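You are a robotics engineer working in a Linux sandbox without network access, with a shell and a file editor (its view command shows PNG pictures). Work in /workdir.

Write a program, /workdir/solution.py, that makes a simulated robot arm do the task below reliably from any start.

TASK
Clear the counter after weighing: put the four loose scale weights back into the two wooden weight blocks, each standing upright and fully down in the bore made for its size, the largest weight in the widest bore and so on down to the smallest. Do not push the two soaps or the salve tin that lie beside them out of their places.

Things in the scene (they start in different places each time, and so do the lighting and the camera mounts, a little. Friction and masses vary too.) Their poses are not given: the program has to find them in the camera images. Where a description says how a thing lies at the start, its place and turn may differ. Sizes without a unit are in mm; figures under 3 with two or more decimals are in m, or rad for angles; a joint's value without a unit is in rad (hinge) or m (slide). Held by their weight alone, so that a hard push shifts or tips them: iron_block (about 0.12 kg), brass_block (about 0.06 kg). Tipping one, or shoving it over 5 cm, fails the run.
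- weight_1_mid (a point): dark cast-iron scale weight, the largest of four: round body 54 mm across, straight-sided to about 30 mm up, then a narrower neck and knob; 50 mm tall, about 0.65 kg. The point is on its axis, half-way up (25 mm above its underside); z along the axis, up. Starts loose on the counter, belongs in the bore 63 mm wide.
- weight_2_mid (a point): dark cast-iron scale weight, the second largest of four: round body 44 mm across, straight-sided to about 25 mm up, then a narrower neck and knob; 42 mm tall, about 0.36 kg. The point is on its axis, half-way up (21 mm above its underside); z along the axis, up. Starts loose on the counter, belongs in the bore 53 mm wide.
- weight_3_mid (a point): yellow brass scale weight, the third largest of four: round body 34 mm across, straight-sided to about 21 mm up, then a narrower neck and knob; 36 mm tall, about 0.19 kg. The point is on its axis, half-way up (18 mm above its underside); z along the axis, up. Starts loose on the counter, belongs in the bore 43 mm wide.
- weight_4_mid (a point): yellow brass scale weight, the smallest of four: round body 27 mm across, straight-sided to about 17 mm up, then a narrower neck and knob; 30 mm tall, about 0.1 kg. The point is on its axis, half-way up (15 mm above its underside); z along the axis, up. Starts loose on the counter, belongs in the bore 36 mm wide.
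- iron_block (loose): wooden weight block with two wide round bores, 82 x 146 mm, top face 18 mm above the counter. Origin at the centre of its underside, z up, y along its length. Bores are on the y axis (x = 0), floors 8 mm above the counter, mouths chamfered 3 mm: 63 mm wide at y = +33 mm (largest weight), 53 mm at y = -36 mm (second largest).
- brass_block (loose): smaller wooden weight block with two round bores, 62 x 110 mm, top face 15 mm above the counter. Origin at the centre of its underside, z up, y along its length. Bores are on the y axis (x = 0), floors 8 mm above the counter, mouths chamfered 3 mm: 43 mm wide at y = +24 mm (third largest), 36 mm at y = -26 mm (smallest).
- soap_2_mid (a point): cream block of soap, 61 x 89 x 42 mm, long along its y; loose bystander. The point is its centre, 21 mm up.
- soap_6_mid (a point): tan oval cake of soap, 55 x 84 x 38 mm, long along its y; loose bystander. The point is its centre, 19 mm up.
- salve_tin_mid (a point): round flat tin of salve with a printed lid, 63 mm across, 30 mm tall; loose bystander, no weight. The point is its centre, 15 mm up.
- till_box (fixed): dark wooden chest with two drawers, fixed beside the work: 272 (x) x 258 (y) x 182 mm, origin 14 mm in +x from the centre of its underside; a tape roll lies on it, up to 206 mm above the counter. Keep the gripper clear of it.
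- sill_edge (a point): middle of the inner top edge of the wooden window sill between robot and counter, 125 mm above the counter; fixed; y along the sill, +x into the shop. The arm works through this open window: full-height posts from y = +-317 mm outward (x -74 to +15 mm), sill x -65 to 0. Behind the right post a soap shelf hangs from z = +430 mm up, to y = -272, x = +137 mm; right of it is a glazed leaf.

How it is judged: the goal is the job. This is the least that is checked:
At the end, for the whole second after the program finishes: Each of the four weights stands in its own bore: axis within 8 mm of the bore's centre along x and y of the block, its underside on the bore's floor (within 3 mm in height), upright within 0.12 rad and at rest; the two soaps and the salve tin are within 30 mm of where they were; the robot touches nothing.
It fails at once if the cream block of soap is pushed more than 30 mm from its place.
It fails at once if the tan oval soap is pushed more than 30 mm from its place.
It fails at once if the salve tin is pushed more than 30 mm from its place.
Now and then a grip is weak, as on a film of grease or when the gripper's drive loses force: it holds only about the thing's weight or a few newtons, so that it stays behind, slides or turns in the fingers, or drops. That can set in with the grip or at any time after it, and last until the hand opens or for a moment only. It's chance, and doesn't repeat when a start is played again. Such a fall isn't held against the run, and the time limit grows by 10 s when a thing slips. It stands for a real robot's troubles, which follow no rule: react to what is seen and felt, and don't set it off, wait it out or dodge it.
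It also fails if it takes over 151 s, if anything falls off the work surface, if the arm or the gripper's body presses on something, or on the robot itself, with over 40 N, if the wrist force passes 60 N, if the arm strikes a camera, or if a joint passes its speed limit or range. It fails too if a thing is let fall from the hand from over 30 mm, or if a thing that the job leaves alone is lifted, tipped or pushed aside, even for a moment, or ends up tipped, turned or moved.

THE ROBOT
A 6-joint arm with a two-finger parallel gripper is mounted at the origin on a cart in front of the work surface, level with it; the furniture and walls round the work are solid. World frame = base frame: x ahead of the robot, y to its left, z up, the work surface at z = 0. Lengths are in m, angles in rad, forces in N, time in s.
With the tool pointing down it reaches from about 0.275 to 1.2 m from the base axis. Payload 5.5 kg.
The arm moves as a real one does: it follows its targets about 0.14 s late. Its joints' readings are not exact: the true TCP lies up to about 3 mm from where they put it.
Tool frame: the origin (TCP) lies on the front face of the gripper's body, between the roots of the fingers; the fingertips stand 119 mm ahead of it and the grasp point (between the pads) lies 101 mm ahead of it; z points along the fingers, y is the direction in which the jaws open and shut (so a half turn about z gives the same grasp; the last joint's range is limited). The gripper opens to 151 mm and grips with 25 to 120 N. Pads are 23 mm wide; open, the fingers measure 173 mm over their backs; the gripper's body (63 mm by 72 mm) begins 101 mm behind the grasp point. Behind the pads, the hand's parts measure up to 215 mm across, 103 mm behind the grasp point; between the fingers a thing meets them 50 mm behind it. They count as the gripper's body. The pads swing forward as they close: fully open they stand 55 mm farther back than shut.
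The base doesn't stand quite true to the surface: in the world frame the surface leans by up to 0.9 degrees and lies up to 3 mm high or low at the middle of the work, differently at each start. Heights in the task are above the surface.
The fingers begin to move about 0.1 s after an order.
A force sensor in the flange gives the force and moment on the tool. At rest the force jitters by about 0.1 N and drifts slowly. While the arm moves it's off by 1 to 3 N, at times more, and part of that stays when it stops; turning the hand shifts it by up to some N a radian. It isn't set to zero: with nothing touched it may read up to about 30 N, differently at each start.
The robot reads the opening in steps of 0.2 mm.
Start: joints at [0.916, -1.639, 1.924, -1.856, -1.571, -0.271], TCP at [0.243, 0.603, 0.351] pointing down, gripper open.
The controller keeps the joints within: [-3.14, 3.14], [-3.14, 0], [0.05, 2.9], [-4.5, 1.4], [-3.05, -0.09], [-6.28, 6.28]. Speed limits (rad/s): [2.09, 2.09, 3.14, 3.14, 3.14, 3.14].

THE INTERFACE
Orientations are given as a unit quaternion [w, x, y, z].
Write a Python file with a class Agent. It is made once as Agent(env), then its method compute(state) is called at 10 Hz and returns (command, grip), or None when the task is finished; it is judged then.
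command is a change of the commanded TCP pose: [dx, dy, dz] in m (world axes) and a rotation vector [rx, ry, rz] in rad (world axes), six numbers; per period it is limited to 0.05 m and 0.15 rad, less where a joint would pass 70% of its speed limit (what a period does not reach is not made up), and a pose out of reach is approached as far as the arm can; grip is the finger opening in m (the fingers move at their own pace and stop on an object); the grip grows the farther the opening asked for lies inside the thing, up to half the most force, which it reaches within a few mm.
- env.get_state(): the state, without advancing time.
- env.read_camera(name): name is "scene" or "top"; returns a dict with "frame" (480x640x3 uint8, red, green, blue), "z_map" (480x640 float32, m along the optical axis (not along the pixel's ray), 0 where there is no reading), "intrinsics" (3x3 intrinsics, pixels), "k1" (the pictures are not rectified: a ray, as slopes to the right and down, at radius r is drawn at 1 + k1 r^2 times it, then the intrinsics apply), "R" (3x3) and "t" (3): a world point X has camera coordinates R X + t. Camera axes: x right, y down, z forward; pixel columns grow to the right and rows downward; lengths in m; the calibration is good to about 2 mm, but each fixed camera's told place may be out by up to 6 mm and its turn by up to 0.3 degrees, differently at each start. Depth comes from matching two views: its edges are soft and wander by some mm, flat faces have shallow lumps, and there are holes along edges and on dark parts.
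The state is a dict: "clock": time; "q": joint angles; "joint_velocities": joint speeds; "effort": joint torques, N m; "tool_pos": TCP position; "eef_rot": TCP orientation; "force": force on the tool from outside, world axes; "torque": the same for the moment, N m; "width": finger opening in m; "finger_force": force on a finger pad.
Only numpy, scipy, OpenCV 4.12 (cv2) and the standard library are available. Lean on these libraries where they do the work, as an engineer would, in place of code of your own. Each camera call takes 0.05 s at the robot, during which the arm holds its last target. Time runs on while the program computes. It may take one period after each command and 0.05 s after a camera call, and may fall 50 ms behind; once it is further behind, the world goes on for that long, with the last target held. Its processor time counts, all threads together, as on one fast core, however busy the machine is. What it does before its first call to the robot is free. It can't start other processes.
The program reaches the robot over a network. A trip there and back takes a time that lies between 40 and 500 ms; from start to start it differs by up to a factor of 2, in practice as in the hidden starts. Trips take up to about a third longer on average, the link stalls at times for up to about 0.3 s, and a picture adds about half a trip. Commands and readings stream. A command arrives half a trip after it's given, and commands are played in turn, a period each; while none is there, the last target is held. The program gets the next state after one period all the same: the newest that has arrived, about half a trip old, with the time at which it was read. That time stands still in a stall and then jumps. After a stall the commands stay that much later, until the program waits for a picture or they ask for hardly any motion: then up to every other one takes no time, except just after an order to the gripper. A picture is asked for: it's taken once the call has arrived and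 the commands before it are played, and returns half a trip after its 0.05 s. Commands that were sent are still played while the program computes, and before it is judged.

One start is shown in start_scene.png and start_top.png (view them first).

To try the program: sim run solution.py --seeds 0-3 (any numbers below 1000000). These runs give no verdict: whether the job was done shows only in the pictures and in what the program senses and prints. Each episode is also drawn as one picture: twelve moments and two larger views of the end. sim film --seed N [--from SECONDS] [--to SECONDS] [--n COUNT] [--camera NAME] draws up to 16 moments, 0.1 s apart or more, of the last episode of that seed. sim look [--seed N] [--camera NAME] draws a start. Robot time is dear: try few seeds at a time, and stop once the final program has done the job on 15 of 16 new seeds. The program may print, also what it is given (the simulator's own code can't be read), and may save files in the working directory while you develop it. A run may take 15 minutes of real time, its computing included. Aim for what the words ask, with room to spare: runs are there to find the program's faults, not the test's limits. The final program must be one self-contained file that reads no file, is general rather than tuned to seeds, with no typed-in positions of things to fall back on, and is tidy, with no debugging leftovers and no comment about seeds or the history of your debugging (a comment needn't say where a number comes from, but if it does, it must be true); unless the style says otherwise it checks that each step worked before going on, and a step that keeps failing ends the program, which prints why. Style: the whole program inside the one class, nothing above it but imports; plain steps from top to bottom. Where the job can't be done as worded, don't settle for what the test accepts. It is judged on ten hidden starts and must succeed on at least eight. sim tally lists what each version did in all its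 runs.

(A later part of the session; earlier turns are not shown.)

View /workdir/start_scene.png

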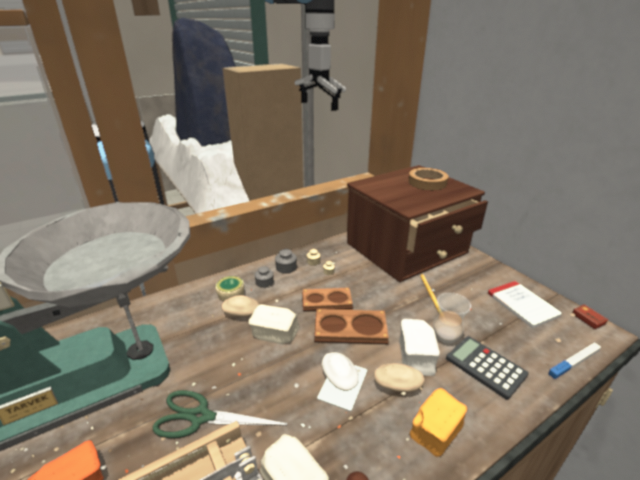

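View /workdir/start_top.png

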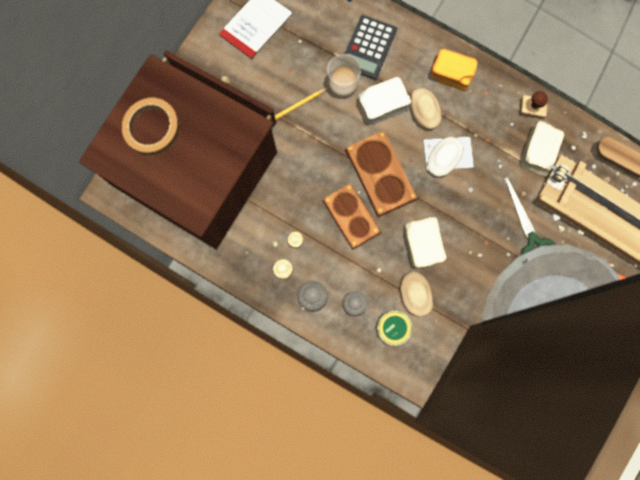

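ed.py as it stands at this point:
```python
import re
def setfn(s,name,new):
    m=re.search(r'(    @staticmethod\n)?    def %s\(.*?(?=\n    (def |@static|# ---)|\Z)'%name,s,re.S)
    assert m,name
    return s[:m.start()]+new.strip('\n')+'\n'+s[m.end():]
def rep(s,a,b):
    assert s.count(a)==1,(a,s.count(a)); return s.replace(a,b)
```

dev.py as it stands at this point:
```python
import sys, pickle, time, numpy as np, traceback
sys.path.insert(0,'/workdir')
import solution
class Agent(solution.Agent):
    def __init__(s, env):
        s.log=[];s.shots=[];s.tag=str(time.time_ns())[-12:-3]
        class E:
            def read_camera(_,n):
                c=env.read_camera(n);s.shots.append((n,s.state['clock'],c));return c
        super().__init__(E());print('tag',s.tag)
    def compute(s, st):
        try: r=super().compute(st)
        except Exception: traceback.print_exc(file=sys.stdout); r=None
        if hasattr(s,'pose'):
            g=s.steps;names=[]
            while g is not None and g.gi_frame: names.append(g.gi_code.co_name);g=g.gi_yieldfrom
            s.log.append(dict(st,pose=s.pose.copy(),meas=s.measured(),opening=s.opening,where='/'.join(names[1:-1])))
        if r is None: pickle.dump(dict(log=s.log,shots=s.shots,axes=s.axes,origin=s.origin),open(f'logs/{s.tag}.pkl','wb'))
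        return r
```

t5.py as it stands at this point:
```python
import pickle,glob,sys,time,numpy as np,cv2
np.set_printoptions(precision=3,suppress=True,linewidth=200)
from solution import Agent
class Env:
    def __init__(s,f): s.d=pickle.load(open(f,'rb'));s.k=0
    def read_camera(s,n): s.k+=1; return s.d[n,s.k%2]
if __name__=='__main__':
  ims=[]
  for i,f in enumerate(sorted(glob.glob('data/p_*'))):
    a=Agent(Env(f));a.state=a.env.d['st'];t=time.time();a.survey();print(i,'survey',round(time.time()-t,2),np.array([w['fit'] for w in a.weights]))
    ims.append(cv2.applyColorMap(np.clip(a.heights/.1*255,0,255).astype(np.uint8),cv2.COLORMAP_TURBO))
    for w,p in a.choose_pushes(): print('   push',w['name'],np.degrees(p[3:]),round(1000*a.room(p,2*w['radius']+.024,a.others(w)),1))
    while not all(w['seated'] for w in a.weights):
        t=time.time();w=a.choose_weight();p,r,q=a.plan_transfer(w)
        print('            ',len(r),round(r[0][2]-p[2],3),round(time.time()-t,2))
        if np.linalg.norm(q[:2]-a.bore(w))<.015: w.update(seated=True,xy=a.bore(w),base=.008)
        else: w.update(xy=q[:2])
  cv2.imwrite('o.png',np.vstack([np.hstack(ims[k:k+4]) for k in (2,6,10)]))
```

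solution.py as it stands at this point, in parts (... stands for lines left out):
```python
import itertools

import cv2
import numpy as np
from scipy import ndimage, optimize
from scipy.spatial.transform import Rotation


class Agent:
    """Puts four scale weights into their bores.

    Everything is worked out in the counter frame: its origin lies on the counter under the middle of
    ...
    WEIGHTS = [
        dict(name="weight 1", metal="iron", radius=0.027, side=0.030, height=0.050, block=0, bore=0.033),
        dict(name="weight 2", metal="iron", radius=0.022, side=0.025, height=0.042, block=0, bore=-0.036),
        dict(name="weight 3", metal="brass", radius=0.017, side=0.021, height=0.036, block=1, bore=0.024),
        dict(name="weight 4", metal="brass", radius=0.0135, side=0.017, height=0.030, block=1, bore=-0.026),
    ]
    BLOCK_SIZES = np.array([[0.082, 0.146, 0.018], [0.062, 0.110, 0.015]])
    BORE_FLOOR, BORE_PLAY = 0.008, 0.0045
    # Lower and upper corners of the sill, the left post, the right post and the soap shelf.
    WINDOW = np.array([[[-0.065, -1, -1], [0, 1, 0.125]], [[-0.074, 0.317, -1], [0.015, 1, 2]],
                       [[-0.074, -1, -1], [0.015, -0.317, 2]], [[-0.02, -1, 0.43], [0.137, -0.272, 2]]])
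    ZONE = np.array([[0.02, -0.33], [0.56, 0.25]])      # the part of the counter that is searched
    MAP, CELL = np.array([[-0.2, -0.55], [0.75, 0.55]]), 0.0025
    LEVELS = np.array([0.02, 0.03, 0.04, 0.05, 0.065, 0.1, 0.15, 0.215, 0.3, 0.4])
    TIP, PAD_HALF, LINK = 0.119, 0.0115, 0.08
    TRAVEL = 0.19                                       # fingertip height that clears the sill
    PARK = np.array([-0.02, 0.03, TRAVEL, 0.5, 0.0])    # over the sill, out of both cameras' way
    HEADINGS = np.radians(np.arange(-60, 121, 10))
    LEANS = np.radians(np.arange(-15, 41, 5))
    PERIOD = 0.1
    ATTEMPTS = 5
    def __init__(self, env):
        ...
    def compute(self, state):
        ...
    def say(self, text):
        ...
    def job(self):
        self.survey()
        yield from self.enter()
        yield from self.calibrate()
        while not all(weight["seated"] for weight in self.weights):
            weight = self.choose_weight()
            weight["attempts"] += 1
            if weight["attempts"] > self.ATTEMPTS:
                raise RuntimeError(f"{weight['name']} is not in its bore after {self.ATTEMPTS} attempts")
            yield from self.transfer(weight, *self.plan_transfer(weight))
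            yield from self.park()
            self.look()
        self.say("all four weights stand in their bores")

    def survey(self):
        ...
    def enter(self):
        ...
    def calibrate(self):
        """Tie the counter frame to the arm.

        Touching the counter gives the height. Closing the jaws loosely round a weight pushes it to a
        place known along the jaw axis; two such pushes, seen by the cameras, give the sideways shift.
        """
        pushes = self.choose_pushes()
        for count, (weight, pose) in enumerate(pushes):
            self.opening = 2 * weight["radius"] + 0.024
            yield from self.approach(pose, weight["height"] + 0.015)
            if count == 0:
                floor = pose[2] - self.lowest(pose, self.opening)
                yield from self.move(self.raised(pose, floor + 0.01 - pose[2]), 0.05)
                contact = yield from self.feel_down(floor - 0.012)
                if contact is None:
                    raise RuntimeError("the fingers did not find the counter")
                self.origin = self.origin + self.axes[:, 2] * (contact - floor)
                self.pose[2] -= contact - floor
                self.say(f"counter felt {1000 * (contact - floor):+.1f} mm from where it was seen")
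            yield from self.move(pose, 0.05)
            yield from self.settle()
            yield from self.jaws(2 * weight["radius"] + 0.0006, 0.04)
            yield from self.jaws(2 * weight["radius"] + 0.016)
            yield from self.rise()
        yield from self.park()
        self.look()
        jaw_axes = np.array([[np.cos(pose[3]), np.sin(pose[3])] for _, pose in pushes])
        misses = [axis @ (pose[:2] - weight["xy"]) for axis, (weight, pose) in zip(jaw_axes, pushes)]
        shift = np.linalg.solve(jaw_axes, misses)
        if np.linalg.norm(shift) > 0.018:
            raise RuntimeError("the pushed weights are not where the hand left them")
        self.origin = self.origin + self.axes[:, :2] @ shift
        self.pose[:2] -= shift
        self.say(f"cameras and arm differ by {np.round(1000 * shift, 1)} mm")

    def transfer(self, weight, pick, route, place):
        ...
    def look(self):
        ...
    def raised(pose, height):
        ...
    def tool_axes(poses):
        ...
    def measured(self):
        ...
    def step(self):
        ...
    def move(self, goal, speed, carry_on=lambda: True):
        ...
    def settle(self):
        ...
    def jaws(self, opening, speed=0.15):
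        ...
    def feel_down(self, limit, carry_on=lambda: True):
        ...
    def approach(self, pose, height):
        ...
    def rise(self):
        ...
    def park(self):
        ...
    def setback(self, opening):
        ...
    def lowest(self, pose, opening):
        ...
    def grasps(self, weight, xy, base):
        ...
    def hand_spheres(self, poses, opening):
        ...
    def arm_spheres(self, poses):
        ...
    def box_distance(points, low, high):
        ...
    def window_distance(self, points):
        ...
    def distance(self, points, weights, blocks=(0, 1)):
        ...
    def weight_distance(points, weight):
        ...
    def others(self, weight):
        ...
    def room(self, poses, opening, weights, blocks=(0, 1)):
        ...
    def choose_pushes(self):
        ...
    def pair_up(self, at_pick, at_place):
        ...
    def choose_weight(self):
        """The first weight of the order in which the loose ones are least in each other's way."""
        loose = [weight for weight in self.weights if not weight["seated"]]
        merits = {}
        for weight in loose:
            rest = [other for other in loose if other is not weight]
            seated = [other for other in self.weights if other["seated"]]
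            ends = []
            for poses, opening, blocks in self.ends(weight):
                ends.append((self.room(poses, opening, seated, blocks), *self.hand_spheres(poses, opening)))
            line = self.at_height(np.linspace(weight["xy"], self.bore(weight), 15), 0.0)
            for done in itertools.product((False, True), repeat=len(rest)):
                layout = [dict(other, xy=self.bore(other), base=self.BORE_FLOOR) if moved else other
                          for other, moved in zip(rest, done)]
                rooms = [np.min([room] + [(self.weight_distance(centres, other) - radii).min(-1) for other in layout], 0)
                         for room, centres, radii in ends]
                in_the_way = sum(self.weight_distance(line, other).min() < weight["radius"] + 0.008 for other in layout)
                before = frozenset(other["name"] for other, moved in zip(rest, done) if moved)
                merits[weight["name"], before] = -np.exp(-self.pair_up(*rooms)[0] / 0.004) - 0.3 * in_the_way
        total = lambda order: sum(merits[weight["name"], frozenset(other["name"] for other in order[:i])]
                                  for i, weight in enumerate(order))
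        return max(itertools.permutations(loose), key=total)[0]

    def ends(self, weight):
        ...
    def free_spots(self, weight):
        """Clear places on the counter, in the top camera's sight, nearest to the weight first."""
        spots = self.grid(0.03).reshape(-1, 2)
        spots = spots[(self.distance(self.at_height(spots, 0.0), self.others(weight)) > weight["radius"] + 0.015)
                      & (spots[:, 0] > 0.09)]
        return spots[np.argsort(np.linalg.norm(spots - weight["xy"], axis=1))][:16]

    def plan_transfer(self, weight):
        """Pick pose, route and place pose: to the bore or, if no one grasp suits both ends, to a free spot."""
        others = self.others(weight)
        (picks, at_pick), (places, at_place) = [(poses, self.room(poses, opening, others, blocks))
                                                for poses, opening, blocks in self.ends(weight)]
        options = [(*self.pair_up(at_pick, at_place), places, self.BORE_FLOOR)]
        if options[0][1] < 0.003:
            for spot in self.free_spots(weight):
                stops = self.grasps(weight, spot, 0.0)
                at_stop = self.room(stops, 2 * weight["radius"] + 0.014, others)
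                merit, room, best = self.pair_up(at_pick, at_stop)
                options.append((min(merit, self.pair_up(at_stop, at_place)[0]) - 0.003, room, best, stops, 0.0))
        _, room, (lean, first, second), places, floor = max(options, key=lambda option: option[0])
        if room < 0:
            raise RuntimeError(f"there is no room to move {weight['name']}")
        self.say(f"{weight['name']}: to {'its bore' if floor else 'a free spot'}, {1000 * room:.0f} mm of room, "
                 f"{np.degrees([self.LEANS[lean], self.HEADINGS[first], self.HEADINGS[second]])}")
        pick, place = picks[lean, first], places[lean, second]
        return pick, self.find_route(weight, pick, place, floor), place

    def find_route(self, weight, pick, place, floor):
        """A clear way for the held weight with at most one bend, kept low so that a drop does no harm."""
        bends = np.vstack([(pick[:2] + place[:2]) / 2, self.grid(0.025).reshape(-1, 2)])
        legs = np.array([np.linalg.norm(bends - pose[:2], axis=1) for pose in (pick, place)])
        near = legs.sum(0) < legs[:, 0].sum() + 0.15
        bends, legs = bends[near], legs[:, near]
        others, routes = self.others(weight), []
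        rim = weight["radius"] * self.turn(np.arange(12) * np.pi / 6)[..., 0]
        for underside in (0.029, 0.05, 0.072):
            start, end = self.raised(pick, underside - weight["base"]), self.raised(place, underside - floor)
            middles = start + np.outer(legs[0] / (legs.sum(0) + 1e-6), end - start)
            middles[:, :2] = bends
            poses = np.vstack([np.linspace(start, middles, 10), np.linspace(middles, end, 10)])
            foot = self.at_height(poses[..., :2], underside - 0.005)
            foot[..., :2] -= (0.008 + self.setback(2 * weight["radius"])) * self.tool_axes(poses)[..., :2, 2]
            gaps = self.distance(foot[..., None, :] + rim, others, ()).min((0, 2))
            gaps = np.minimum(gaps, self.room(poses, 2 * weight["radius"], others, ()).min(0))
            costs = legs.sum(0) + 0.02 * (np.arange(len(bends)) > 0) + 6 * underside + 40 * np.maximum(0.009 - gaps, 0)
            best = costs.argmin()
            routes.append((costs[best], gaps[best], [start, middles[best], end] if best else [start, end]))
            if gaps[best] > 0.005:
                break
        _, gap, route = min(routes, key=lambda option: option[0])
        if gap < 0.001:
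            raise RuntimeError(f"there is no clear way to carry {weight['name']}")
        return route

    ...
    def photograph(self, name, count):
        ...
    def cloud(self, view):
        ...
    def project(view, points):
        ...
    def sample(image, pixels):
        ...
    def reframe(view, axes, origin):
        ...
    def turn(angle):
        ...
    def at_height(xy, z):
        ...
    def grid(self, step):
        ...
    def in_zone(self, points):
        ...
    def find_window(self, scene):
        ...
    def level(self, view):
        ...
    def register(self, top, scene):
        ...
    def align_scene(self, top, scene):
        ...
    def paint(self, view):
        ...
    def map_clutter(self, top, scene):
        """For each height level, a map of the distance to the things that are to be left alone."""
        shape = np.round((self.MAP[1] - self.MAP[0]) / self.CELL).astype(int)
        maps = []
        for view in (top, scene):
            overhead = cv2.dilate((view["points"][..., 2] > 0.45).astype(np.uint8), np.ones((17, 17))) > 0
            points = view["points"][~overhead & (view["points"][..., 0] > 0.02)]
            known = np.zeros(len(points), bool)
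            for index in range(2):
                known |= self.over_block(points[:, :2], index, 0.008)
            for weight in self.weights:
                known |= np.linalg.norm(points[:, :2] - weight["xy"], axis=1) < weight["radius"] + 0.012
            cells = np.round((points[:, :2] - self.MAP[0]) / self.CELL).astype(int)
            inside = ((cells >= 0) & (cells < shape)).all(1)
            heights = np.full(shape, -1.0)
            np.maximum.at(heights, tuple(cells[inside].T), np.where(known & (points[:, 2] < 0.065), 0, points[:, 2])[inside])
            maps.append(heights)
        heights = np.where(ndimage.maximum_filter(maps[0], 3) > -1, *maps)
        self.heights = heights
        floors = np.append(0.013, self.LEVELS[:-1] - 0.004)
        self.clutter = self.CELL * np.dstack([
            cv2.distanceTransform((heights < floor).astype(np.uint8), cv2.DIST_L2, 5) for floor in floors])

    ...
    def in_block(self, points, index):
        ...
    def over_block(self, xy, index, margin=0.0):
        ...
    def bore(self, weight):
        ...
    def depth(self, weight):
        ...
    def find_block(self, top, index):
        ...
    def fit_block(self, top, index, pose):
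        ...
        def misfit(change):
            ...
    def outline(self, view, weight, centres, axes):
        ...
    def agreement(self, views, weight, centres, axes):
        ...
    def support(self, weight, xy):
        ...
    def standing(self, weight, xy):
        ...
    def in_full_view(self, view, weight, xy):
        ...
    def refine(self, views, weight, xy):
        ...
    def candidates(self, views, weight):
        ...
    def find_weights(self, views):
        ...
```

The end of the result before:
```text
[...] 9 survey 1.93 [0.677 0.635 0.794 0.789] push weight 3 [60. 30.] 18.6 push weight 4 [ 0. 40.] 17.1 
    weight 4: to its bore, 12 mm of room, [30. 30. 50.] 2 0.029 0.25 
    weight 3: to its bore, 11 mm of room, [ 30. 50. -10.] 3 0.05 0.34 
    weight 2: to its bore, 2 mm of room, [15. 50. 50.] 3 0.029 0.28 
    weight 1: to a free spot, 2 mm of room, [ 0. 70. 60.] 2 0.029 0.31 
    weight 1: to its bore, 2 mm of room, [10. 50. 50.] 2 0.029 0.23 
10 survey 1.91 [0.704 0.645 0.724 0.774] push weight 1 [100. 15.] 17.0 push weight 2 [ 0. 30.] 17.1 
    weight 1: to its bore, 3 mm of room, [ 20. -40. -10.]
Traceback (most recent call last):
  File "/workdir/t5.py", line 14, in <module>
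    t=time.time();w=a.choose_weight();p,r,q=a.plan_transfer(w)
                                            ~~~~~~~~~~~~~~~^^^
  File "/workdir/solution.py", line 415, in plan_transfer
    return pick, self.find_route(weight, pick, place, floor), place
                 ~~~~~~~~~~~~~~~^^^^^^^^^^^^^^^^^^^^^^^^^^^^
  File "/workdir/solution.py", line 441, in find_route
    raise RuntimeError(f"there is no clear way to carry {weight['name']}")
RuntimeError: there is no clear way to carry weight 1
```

```bash
cd /workdir; cat > t8.py <<'E'
from t5 import *
ims=[]
for i,f in enumerate(sorted(glob.glob('data/p_*'))):
    if i not in (0,3,5,6,7,9,10,12): continue
    a=Agent(Env(f));a.state=a.env.d['st'];a.survey()
    im=cv2.applyColorMap(np.clip(a.heights/.22*255+40,0,255).astype(np.uint8),cv2.COLORMAP_TURBO);im[a.heights<.013]=60;im[a.heights==-1]=0
    im=cv2.resize(im,None,fx=2,fy=2,interpolation=0)
    P=lambda xy:tuple(((xy-a.MAP[0])/a.CELL*2).astype(int)[::-1])
    for w in a.weights:
        cv2.circle(im,P(w['xy']),int(w['radius']*800),(255,255,255),1);cv2.circle(im,P(a.bore(w)),int(w['radius']*800),(0,255,255),1)
    ims.append(im[140:640,180:660])
cv2.imwrite('o.png',np.vstack([np.hstack(ims[k:k+4]) for k in (0,4)]))
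E
python3 t8.py
```

View /workdir/o.png

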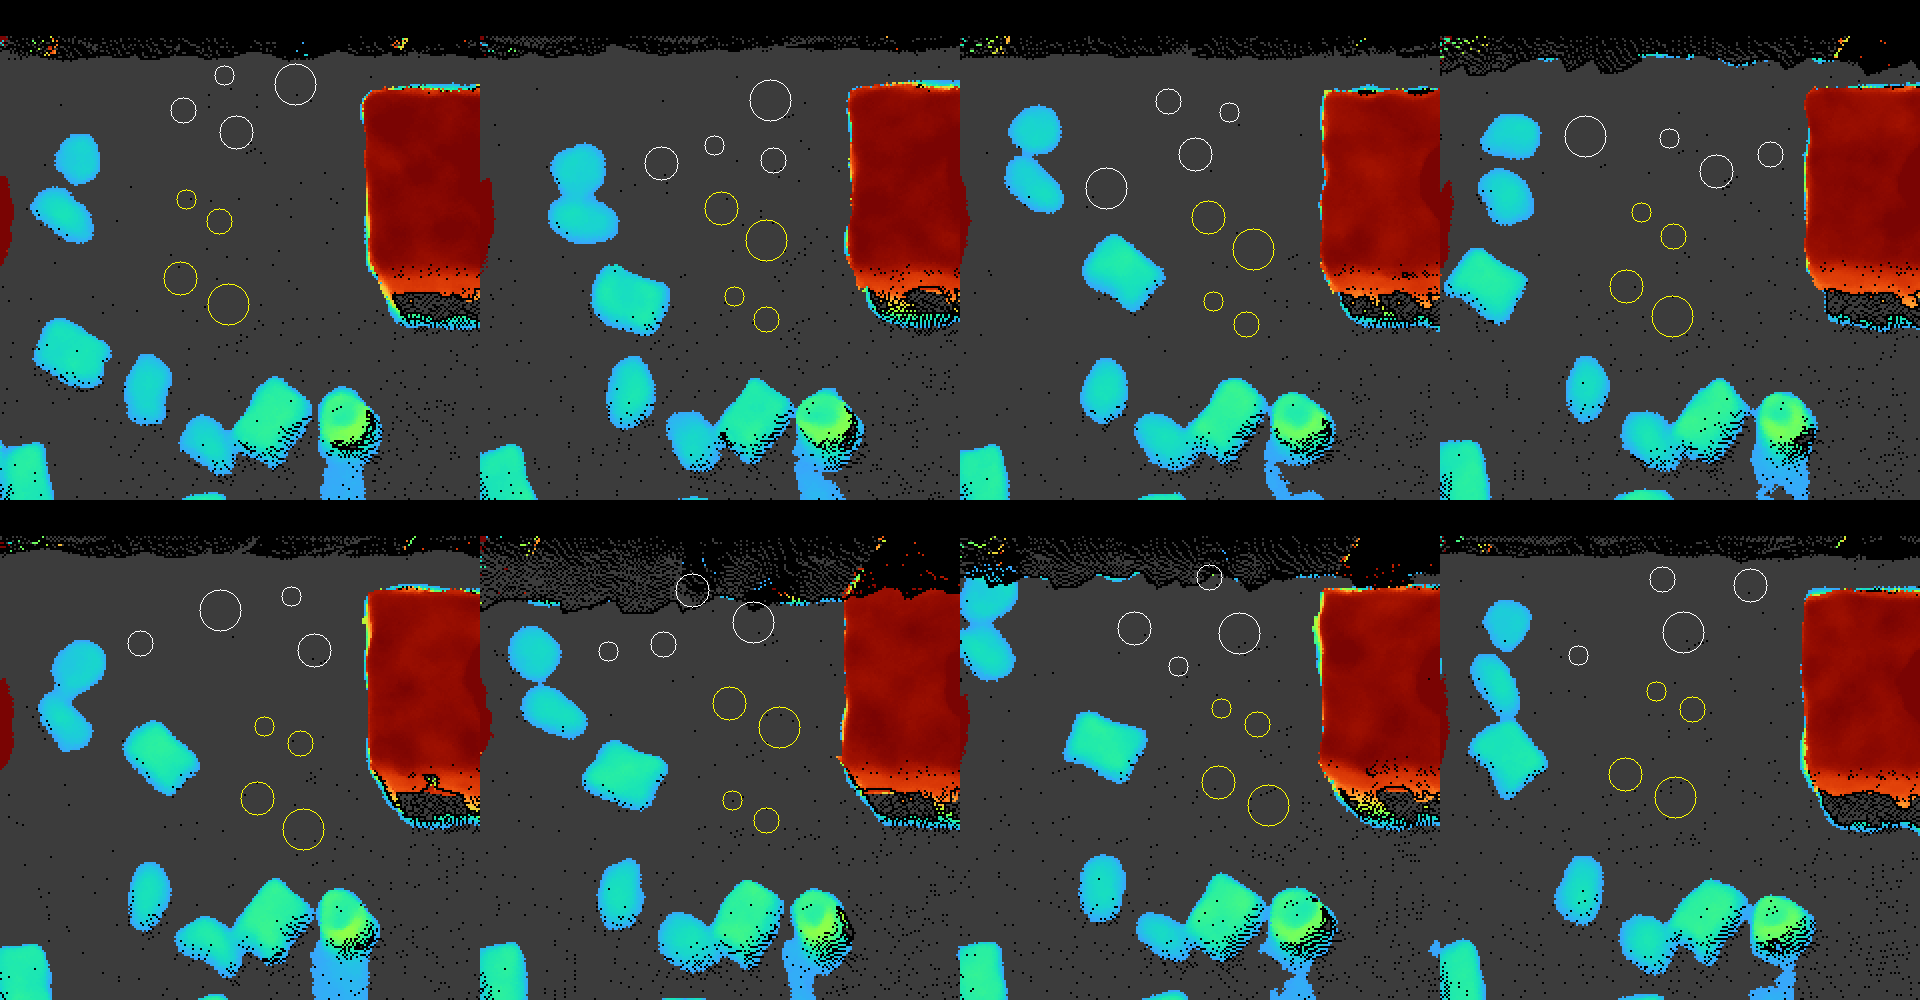

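```bash
cd /workdir; cat > e3.py <<'E'
from ed import *
s=open('solution.py').read()
s=rep(s,"np.ones((17, 17))","np.ones((23, 23))")
s=rep(s,"""        self.heights = heights
""","""        solid = ndimage.grey_opening(ndimage.grey_closing(heights, 3), 5)
        heights = np.where((heights > 0.1) | (ndimage.maximum_filter(solid, 5) > 0.013), heights, 0)
        self.heights = heights
""")
s=rep(s,'''        _, room, (lean, first, second), places, floor = max(options, key=lambda option: option[0])
        if room < 0:
            raise RuntimeError(f"there is no room to move {weight['name']}")
        self.say(f"{weight['name']}: to {'its bore' if floor else 'a free spot'}, {1000 * room:.0f} mm of room, "
                 f"{np.degrees([self.LEANS[lean], self.HEADINGS[first], self.HEADINGS[second]])}")
        pick, place = picks[lean, first], places[lean, second]
        return pick, self.find_route(weight, pick, place, floor), place
''','''        for _, room, (lean, first, second), places, floor in options():
            pick, place = picks[lean, first], places[lean, second]
            route = room > 0 and self.find_route(weight, pick, place, floor)
            if route:
                self.say(f"{weight['name']}: to {'its bore' if floor else 'a free spot'}, {1000 * room:.0f} mm of room, "
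                         f"{np.degrees([self.LEANS[lean], self.HEADINGS[first], self.HEADINGS[second]])}")
                return pick, route, place
        raise RuntimeError(f"there is no room to move {weight['name']}")
''')
a=s.index("        options = [(*self.pair_up(at_pick, at_place)");b=s.index("        for _, room, (lean")
s=s[:a]+'''        direct = (*self.pair_up(at_pick, at_place), places, self.BORE_FLOOR)

        def options():
            if direct[1] > 0.005:
                yield direct
            detours = []
            for spot in self.free_spots(weight):
                stops = self.grasps(weight, spot, 0.0)
                at_stop = self.room(stops, 2 * weight["radius"] + 0.014, others)
                merit, room, best = self.pair_up(at_pick, at_stop)
                detours.append((min(merit, self.pair_up(at_stop, at_place)[0]) - 0.004, room, best, stops, 0.0))
            yield from sorted([direct] + detours, key=lambda option: -option[0])

'''+s[b:]
s=rep(s,'''        if gap < 0.001:
            raise RuntimeError(f"there is no clear way to carry {weight['name']}")
        return route
''','''        return route if gap > 0.001 else None
''')
open('solution.py','w').write(s)
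E
python3 e3.py; OMP_NUM_THREADS=1 python3 t5.py | paste -s -d' ' | sed 's/ \+/ /g; s/\([0-9]* survey\)/\n\1/g; s/0.0 s/\n   /g' | tail -32; sim run dev.py --seeds 0-2
```

```text
Still running in the background as job /tmp/bash_jobs.1000/b92ac6ff459e (pid 1580).
```

```bash
cat /tmp/bash_jobs.1000/b92ac6ff459e/std*; ps aux --sort=-%cpu | head -5
```

```text
USER       PID %CPU %MEM    VSZ   RSS TTY      STAT START   TIME COMMAND
```

```bash
cd /workdir; kill -- -$(cat /tmp/bash_jobs.1000/b92ac6ff459e/pid); sed -i "s/    while not all(w\['seated'\] for w in a.weights):/    for _ in range(7):\n        if all(w['seated'] for w in a.weights): break/" t5.py; OMP_NUM_THREADS=1 timeout 300 python3 t5.py | paste -s -d' ' | sed 's/ \+/ /g; s/\([0-9]* survey\)/\n\1/g; s/0.0 s/\n   /g' | tail -42
```

```text
    weight 3: to its bore, 12 mm of room, [ 20. -60. 0.] 2 0.029 0.2 
7 survey 3.18 [0.677 0.688 0.77 0.722] push weight 2 [-20. 0.] 21.4 push weight 4 [70. 0.] 19.9 
    weight 2: to its bore, 8 mm of room, [ 25. 120. 70.] 2 0.029 0.39 
    weight 1: to its bore, 13 mm of room, [ 20. -10. -10.] 2 0.072 0.91 
    weight 3: to its bore, 16 mm of room, [30. 40. 80.] 2 0.029 0.29 
    weight 4: to its bore, 11 mm of room, [ 15. -40. -10.] 2 0.029 0.2 
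8 survey 3.26 [0.568 0.626 0.748 0.733] push weight 2 [-60. 0.] 13.7 push weight 4 [30. 10.] 15.1 
    weight 4: to its bore, 12 mm of room, [35. 70. 50.] 2 0.029 0.4 
    weight 3: to its bore, 7 mm of room, [30. 30. 20.] 3 0.029 0.33 
    weight 2: to its bore, 11 mm of room, [25. 50. 50.] 3 0.029 0.23 
    weight 1: to its bore, 6 mm of room, [20. 50. 30.] 3 0.029 0.22 
9 survey 3.45 [0.677 0.635 0.794 0.789] push weight 1 [90. 10.] 13.7 push weight 2 [-10. 15.] 14.2 
    weight 1: to its bore, 12 mm of room, [10. 30. 30.] 2 0.029 0.35 
    weight 4: to its bore, 12 mm of room, [30. 30. 50.] 2 0.029 0.38 
    weight 3: to its bore, 11 mm of room, [ 30. 30. -10.] 3 0.05 0.59 
    weight 2: to its bore, 12 mm of room, [ 25. -10. -10.] 2 0.029 0.21 
10 survey 3.61 [0.704 0.645 0.724 0.774] push weight 3 [70. 5.] 15.0 push weight 1 [-20. 10.] 15.2 
    weight 1: to a free spot, 14 mm of room, [10. 50. 50.] 2 0.029 1.11 
    weight 1: to a free spot, 14 mm of room, [10. 50. 50.] 2 0.029 1.04 
    weight 1: to a free spot, 14 mm of room, [10. 50. 50.] 2 0.029 1.13 
    weight 1: to a free spot, 14 mm of room, [10. 50. 50.] 2 0.029 1.07 
    weight 1: to a free spot, 14 mm of room, [10. 50. 50.] 2 0.029 1.12 
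    weight 1: to a free spot, 14 mm of room, [10. 50. 50.] 2 0.029 1.1 
    weight 1: to a free spot, 14 mm of room, [10. 50. 50.] 2 0.029 0.97 
11 survey 3.15 [0.712 0.726 0.743 0.72 ] push weight 4 [-40. 5.] 14.7 push weight 1 [50. 10.] 14.3 
    weight 3: to its bore, 8 mm of room, [30. 80. 70.] 2 0.029 0.44 
    weight 4: to its bore, 3 mm of room, [30. 70. 60.] 2 0.029 0.62 
    weight 1: to its bore, 11 mm of room, [20. 60. 60.] 2 0.029 0.29 
    weight 2: to its bore, 6 mm of room, [ 25. 20. -10.] 2 0.029 0.18 
12 survey 2.86 [0.715 0.621 0.732 0.769] push weight 2 [-40. 0.] 18.1 push weight 1 [70. 15.] 18.5 
    weight 1: to its bore, 13 mm of room, [35. 80. 60.] 2 0.029 0.27 
    weight 2: to a free spot, 10 mm of room, [15. 90. 30.] 3 0.029 0.34 
    weight 2: to a free spot, 13 mm of room, [20. 10. 10.] 2 0.029 0.28 
    weight 2: to a free spot, 13 mm of room, [20. 10. 10.] 2 0.029 0.28 
    weight 2: to a free spot, 13 mm of room, [20. 10. 10.] 2 0.029 0.29 
    weight 2: to a free spot, 13 mm of room, [20. 10. 10.] 2 0.029 0.29 
    weight 2: to a free spot, 13 mm of room, [20. 10. 10.] 2 0.029 0.3 
13 survey 2.29 [0.73 0.75 0.729 0.734] push weight 1 [-50. 5.] 14.1 push weight 3 [40. 20.] 14.9 
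    weight 2: to its bore, 11 mm of room, [ 25. -10. 40.] 3 0.029 0.43 
    weight 1: to its bore, 11 mm of room, [ 30. 100. -10.] 3 0.072 0.69 
    weight 3: to its bore, 15 mm of room, [20. 40. 70.] 2 0.029 0.21 
    weight 4: to its bore, 5 mm of room, [ 20. 30. -10.] 2 0.029 0.17
```

```bash
cd /workdir; cat > e4.py <<'E'
from ed import *
s=open('solution.py').read()
s=rep(s,"from scipy import ndimage, optimize\n","from scipy import ndimage, optimize, sparse, spatial\n")
s=rep(s,"0.15, 0.215,","0.15, 0.195, 0.22,")
s=setfn(s,'lowest','''
    def lowest(self, lean, opening):
        """Height of the fingers' lowest corner over the hand pose."""
        return self.setback(opening) * np.cos(lean) - self.PAD_HALF * abs(np.sin(lean))
''')
s=rep(s,"floor = pose[2] - self.lowest(pose, self.opening)","floor = -self.lowest(pose[4], self.opening)")
s=setfn(s,'grasps','''
    def holding(self, weight, x, y, base, heading, lean):
        """Hand poses that hold a standing weight as low down as its bore allows."""
        diameter = 2 * weight["radius"]
        z = base + self.depth(weight) + 0.0015 - self.lowest(lean, diameter)
        poses = np.stack(np.broadcast_arrays(x, y, z, heading, lean), -1)
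        poses[..., :2] += (0.008 + self.setback(diameter)) * self.tool_axes(poses)[..., :2, 2]
        return poses

    def grasps(self, weight, xy, base):
        """All such poses at one place, by lean and heading."""
        return self.holding(weight, *xy, base, self.HEADINGS, self.LEANS[:, None])
''')
s=setfn(s,'room','''
    def room(self, poses, opening, weights, blocks=(0, 1), from_park=True):
        """Clearance of the hand at each pose, and of the arm, less 5 mm, there and on its way there."""
        centres, radii = self.hand_spheres(poses, opening)
        hand = (self.distance(centres, weights, blocks) - radii).min(-1)
        above = self.raised(poses, self.TRAVEL - poses[..., 2])
        centres, radii = self.arm_spheres(np.stack([poses, above, 0.7 * above + 0.3 * self.PARK] if from_park else [poses]))
        return np.minimum(hand, (self.window_distance(centres) - radii).min((0, -1)) - 0.005)
''')
s=setfn(s,'pair_up','''
    def merits(self, at_pick, at_place):
        """Merit of a move by lean, heading at the pick and heading at the place, given the room at both."""
        room = np.minimum(at_pick[:, :, None], at_place[:, None, :])
        merit = (np.minimum(room, 0.012) - 0.008 * abs(self.LEANS)[:, None, None]
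                 - 0.002 * abs(self.HEADINGS[:, None] - self.HEADINGS))
        return merit - (room < 0.001) * 0.02
''')
s=rep(s,"self.pair_up(*rooms)[0]","self.merits(*rooms).max()")
s=rep(s,"        merits = {}\n","        ease = {}\n").replace('merits[weight["name"]','ease[weight["name"]')
s=setfn(s,'plan_transfer','''
    def plan_transfer(self, weight):
        """Pick pose, route and place pose: to the bore or, if no one grasp suits both ends, to a free spot."""
        others = self.others(weight)
        (picks, at_pick), (_, at_bore) = [(poses, self.room(poses, opening, others, blocks))
                                          for poses, opening, blocks in self.ends(weight)]
        goals = [(self.bore(weight), self.BORE_FLOOR, at_bore, np.inf)]
        if np.minimum(at_pick.max(1), at_bore.max(1)).max() < 0.005:
            for spot in self.free_spots(weight):
                at_spot = self.room(self.grasps(weight, spot, 0.0), 2 * weight["radius"] + 0.014, others)
                goals.append((spot, 0.0, at_spot, self.merits(at_spot, at_bore).max()))
        options = []
        for xy, floor, at_goal, onward in goals:
            for lean, merit in enumerate(self.merits(at_pick, at_goal)):
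                first, second = np.unravel_index(merit.argmax(), merit.shape)
                room = min(at_pick[lean, first], at_goal[lean, second])
                if room > 0.001:
                    value = merit.max() if floor else min(merit.max(), onward) + 0.1 * merit.max() - 0.005
                    options.append((value, room, lean, first, second, xy, floor))
        for _, room, lean, first, second, xy, floor in sorted(options, key=lambda option: -option[0])[:4]:
            start, end = np.append(weight["xy"], self.HEADINGS[first]), np.append(xy, self.HEADINGS[second])
            route = self.find_route(weight, start, end, self.LEANS[lean])
            if route is not None:
                self.say(f"{weight['name']}: to {'its bore' if floor else 'a free spot'}, {1000 * room:.0f} mm of room, "
                         f"{np.degrees([self.LEANS[lean], self.HEADINGS[first], self.HEADINGS[second]])}")
                return picks[lean, first], route, self.grasps(weight, xy, floor)[lean, second]
        raise RuntimeError(f"there is no room to move {weight['name']}")
''')
s=setfn(s,'find_route','''
    def find_route(self, weight, start, end, lean):
        """Hand poses that take a held weight from one (x, y, heading) to another.

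        The weight stays as low as it can and goes round things rather than over them, so that a drop does no harm.
        """
        others = self.others(weight)
        rim = weight["radius"] * self.turn(np.arange(10) * np.pi / 5)[..., 0]
        for underside in (0.029, 0.048, 0.072):
            def poses(nodes):
                return self.holding(weight, nodes[:, 0], nodes[:, 1], underside, nodes[:, 2], lean)

            def gaps(nodes):
                foot = self.at_height(nodes[:, :2], underside - 0.005)[:, None] + rim
                return np.minimum(self.distance(foot, others, ()).min(1),
                                  self.room(poses(nodes), 2 * weight["radius"], others, (), from_park=False))

            need = np.clip(gaps(np.array([start, end])).min() - 0.001, 0.002, 0.006)
            clear = lambda a, b: gaps(np.linspace(a, b, 25)).min() > need
            path = [start, end] if clear(start, end) else self.search(start, end, gaps, need)
            if path is not None:
                kept = [0]
                while kept[-1] < len(path) - 1:
                    kept.append(next(i for i in range(len(path) - 1, kept[-1], -1)
                                     if i == kept[-1] + 1 or clear(path[kept[-1]], path[i])))
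                return list(poses(np.array(path)[kept]))
        return None

    def search(self, start, end, gaps, need):
        """Shortest way over a lattice of (x, y, heading) whose nodes are clear, or None."""
        spacing, margin = np.array([0.012, 0.012, 0.3]), np.array([0.07, 0.07, 0.6])
        spans = zip(np.minimum(start, end) - margin, np.maximum(start, end) + margin, spacing)
        nodes = np.stack(np.meshgrid(*[np.arange(*span) for span in spans]), -1).reshape(-1, 3)
        room = gaps(nodes)
        nodes, room = np.vstack([start, end, nodes[room > need]]), np.append([need, need], room[room > need])
        tolls = 1 + 200 * np.maximum(0.012 - room, 0)
        a, b = spatial.KDTree(nodes / spacing).query_pairs(1.5, output_type="ndarray").T
        costs = (np.linalg.norm((nodes[a] - nodes[b]) / spacing, axis=1) + 1e-6) * (tolls[a] + tolls[b])
        graph = sparse.csr_matrix((costs, (a, b)), shape=(len(nodes),) * 2)
        towards_end = sparse.csgraph.dijkstra(graph, directed=False, indices=1, return_predecessors=True)[1]
        path = [0]
        while path[-1] != 1:
            if towards_end[path[-1]] < 0:
                return None
            path.append(towards_end[path[-1]])
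        return nodes[path]
''')
open('solution.py','w').write(s)
E
python3 e4.py; OMP_NUM_THREADS=1 timeout 300 python3 t5.py | paste -s -d' ' | sed 's/ \+/ /g; s/\([0-9]* survey\)/\n\1/g; s/0.0 s/\n   /g'
```

```text

0 survey 3.03 [0.714 0.716 0.743 0.714] push weight 1 [90. 10.] 16.0 push weight 2 [-10. 15.] 14.8 
    weight 2: to its bore, 13 mm of room, [40. 40. 40.] 2 0.029 0.15 
    weight 1: to a free spot, 12 mm of room, [10. 50. 40.] 2 0.029 0.27 
    weight 1: to its bore, 11 mm of room, [30. 20. 20.] 2 0.029 0.09 
    weight 3: to its bore, 14 mm of room, [25. 10. 10.] 2 0.029 0.06 
    weight 4: to its bore, 6 mm of room, [ 30. -10. -10.] 2 0.029 0.04 
1 survey 2.76 [0.724 0.749 0.77 0.744] push weight 1 [60. 0.] 15.3 push weight 2 [-30. 0.] 12.1 
    weight 2: to its bore, 11 mm of room, [ 35. 110. 50.] 2 0.029 0.23 
    weight 1: to its bore, 9 mm of room, [ 25. -50. 20.] 2 0.029 0.14 
    weight 3: to its bore, 17 mm of room, [35. 50. 70.] 2 0.029 0.11 
    weight 4: to its bore, 9 mm of room, [ 25. -10. -20.] 2 0.029 0.06 
2 survey 2.98 [0.668 0.647 0.633 0.729] push weight 1 [-30. 0.] 14.0 push weight 2 [60. 30.] 13.9 
    weight 4: to its bore, 12 mm of room, [30. 0. 0.] 2 0.029 0.22 
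    weight 3: to its bore, 9 mm of room, [ 30. -30. -20.] 3 0.029 0.31 
    weight 2: to its bore, 16 mm of room, [30. 70. 70.] 2 0.029 0.1 
    weight 1: to its bore, 12 mm of room, [15. 90. 10.] 2 0.029 0.06 
3 survey 3.2 [0.721 0.702 0.733 0.739] push weight 1 [-30. 0.] 15.5 push weight 3 [60. 5.] 18.8 
    weight 4: to its bore, 13 mm of room, [25. 70. 60.] 2 0.029 0.23 
    weight 2: to its bore, 12 mm of room, [20. 30. 30.] 2 0.029 0.15 
    weight 3: to its bore, 12 mm of room, [ 25. 70. -10.] 4 0.029 0.3 
    weight 1: to its bore, 11 mm of room, [10. 10. 10.] 2 0.029 0.06 
4 survey 3.18 [0.655 0.672 0.782 0.762] push weight 1 [-30. 10.] 15.0 push weight 2 [60. 15.] 17.1 
    weight 4: to its bore, 14 mm of room, [40. 30. 30.] 2 0.029 0.23 
    weight 3: to its bore, 14 mm of room, [40. 0. 0.] 3 0.029 0.28 
    weight 2: to its bore, 12 mm of room, [25. 20. 20.] 2 0.029 0.1 
    weight 1: to its bore, 12 mm of room, [ 20. 100. 20.] 2 0.029 0.07 
5 survey 3.49 [0.662 0.687 0.759 0.734] push weight 4 [0. 5.] 12.6 push weight 2 [80. 25.] 16.8 
    weight 4: to its bore, 14 mm of room, [30. 50. 50.] 3 0.029 0.35 
    weight 3: to its bore, 9 mm of room, [ 35. 30. -10.] 7 0.029 0.53 
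    weight 1: to its bore, 11 mm of room, [35. 50. 90.] 2 0.029 0.11 
    weight 2: to its bore, 8 mm of room, [35. 80. 90.] 2 0.029 0.06 
6 survey 3.32 [0.677 0.712 0.799 0.79 ] push weight 2 [60. 5.] 11.8 push weight 4 [-20. 15.] 14.9 
    weight 2: to its bore, 10 mm of room, [30. 60. 20.] 2 0.029 0.24 
    weight 1: to its bore, 14 mm of room, [30. 0. 0.] 3 0.029 0.29 
    weight 3: to a free spot, 11 mm of room, [ -5. -20. -40.] 2 0.029 0.36 
    weight 4: to its bore, 16 mm of room, [25. 0. 0.] 2 0.029 0.1 
    weight 3: to its bore, 12 mm of room, [20. 40. 0.] 2 0.029 0.06 
7 survey 2.38 [0.677 0.688 0.77 0.722] push weight 2 [-20. 0.] 21.4 push weight 4 [70. 0.] 19.9 
    weight 2: to its bore, 8 mm of room, [ 25. 120. 70.] 2 0.029 0.15 
    weight 1: to its bore, 13 mm of room, [ 20. -10. -10.] 3 0.048 0.31 
    weight 3: to its bore, 12 mm of room, [25. 20. 70.] 2 0.029 0.07 
    weight 4: to its bore, 11 mm of room, [ 15. -30. -10.] 2 0.029 0.04 
8 survey 2.1 [0.568 0.626 0.748 0.733] push weight 2 [-60. 0.] 13.7 push weight 4 [30. 10.] 15.1 
    weight 4: to its bore, 12 mm of room, [35. 70. 50.] 2 0.029 0.15 
    weight 3: to its bore, 7 mm of room, [30. 30. 20.] 3 0.029 0.27 
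    weight 2: to its bore, 11 mm of room, [25. 50. 50.] 2 0.029 0.08 
    weight 1: to its bore, 10 mm of room, [30. 60. 20.] 3 0.029 0.16 
9 survey 3.02 [0.677 0.635 0.794 0.789] push weight 1 [90. 10.] 13.7 push weight 2 [-10. 15.] 14.2 
    weight 1: to its bore, 12 mm of room, [10. 30. 30.] 2 0.029 0.15 
    weight 4: to its bore, 12 mm of room, [30. 30. 40.] 2 0.029 0.09 
    weight 3: to its bore, 11 mm of room, [ 30. 30. -10.] 6 0.048 0.48 
    weight 2: to its bore, 13 mm of room, [ 25. -10. -10.] 2 0.029 0.04 
10 survey 2.35 [0.704 0.645 0.724 0.774] push weight 3 [70. 5.] 15.0 push weight 1 [-20. 10.] 15.2 
    weight 1: to its bore, 2 mm of room, [ 20. -20. -10.] 4 0.029 0.41 
    weight 3: to its bore, 10 mm of room, [10. 40. 30.] 2 0.029 0.1 
    weight 4: to its bore, 11 mm of room, [ 20. 10. -10.] 2 0.029 0.06 
    weight 2: to its bore, 6 mm of room, [25. 0. 0.] 2 0.029 0.04 
11 survey 2.7 [0.712 0.726 0.743 0.72 ] push weight 4 [-40. 5.] 14.7 push weight 1 [50. 10.] 14.3 
    weight 4: to its bore, 11 mm of room, [30. 80. 50.] 2 0.029 0.17 
    weight 3: to its bore, 7 mm of room, [30. 80. 0.] 7 0.029 0.38 
    weight 1: to its bore, 11 mm of room, [20. 60. 60.] 2 0.029 0.09 
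    weight 2: to its bore, 6 mm of room, [ 25. 20. -10.] 2 0.029 0.06 
12 survey 2.31 [0.715 0.621 0.732 0.769] push weight 2 [-40. 0.] 18.1 push weight 1 [70. 15.] 18.5 
    weight 1: to its bore, 13 mm of room, [35. 80. 60.] 2 0.029 0.15 
    weight 2: to a free spot, 10 mm of room, [15. 90. 30.] 3 0.029 0.39 
    weight 2: to a free spot, 13 mm of room, [20. 10. 10.] 2 0.029 0.27 
    weight 2: to a free spot, 13 mm of room, [20. 10. 10.] 2 0.029 0.26 
    weight 2: to a free spot, 13 mm of room, [20. 10. 10.] 2 0.029 0.25 
    weight 2: to a free spot, 13 mm of room, [20. 10. 10.] 2 0.029 0.24 
    weight 2: to a free spot, 13 mm of room, [20. 10. 10.] 2 0.029 0.24 
13 survey 1.95 [0.73 0.75 0.729 0.734] push weight 1 [-50. 5.] 14.1 push weight 3 [40. 20.] 14.9 
    weight 2: to its bore, 13 mm of room, [ 30. -10. 30.] 3 0.029 0.27 
    weight 1: to its bore, 8 mm of room, [20. 50. 20.] 3 0.048 0.24 
    weight 3: to its bore, 15 mm of room, [20. 40. 70.] 2 0.029 0.05 
    weight 4: to its bore, 9 mm of room, [ 25. 0. -20.] 2 0.029 0.04
```

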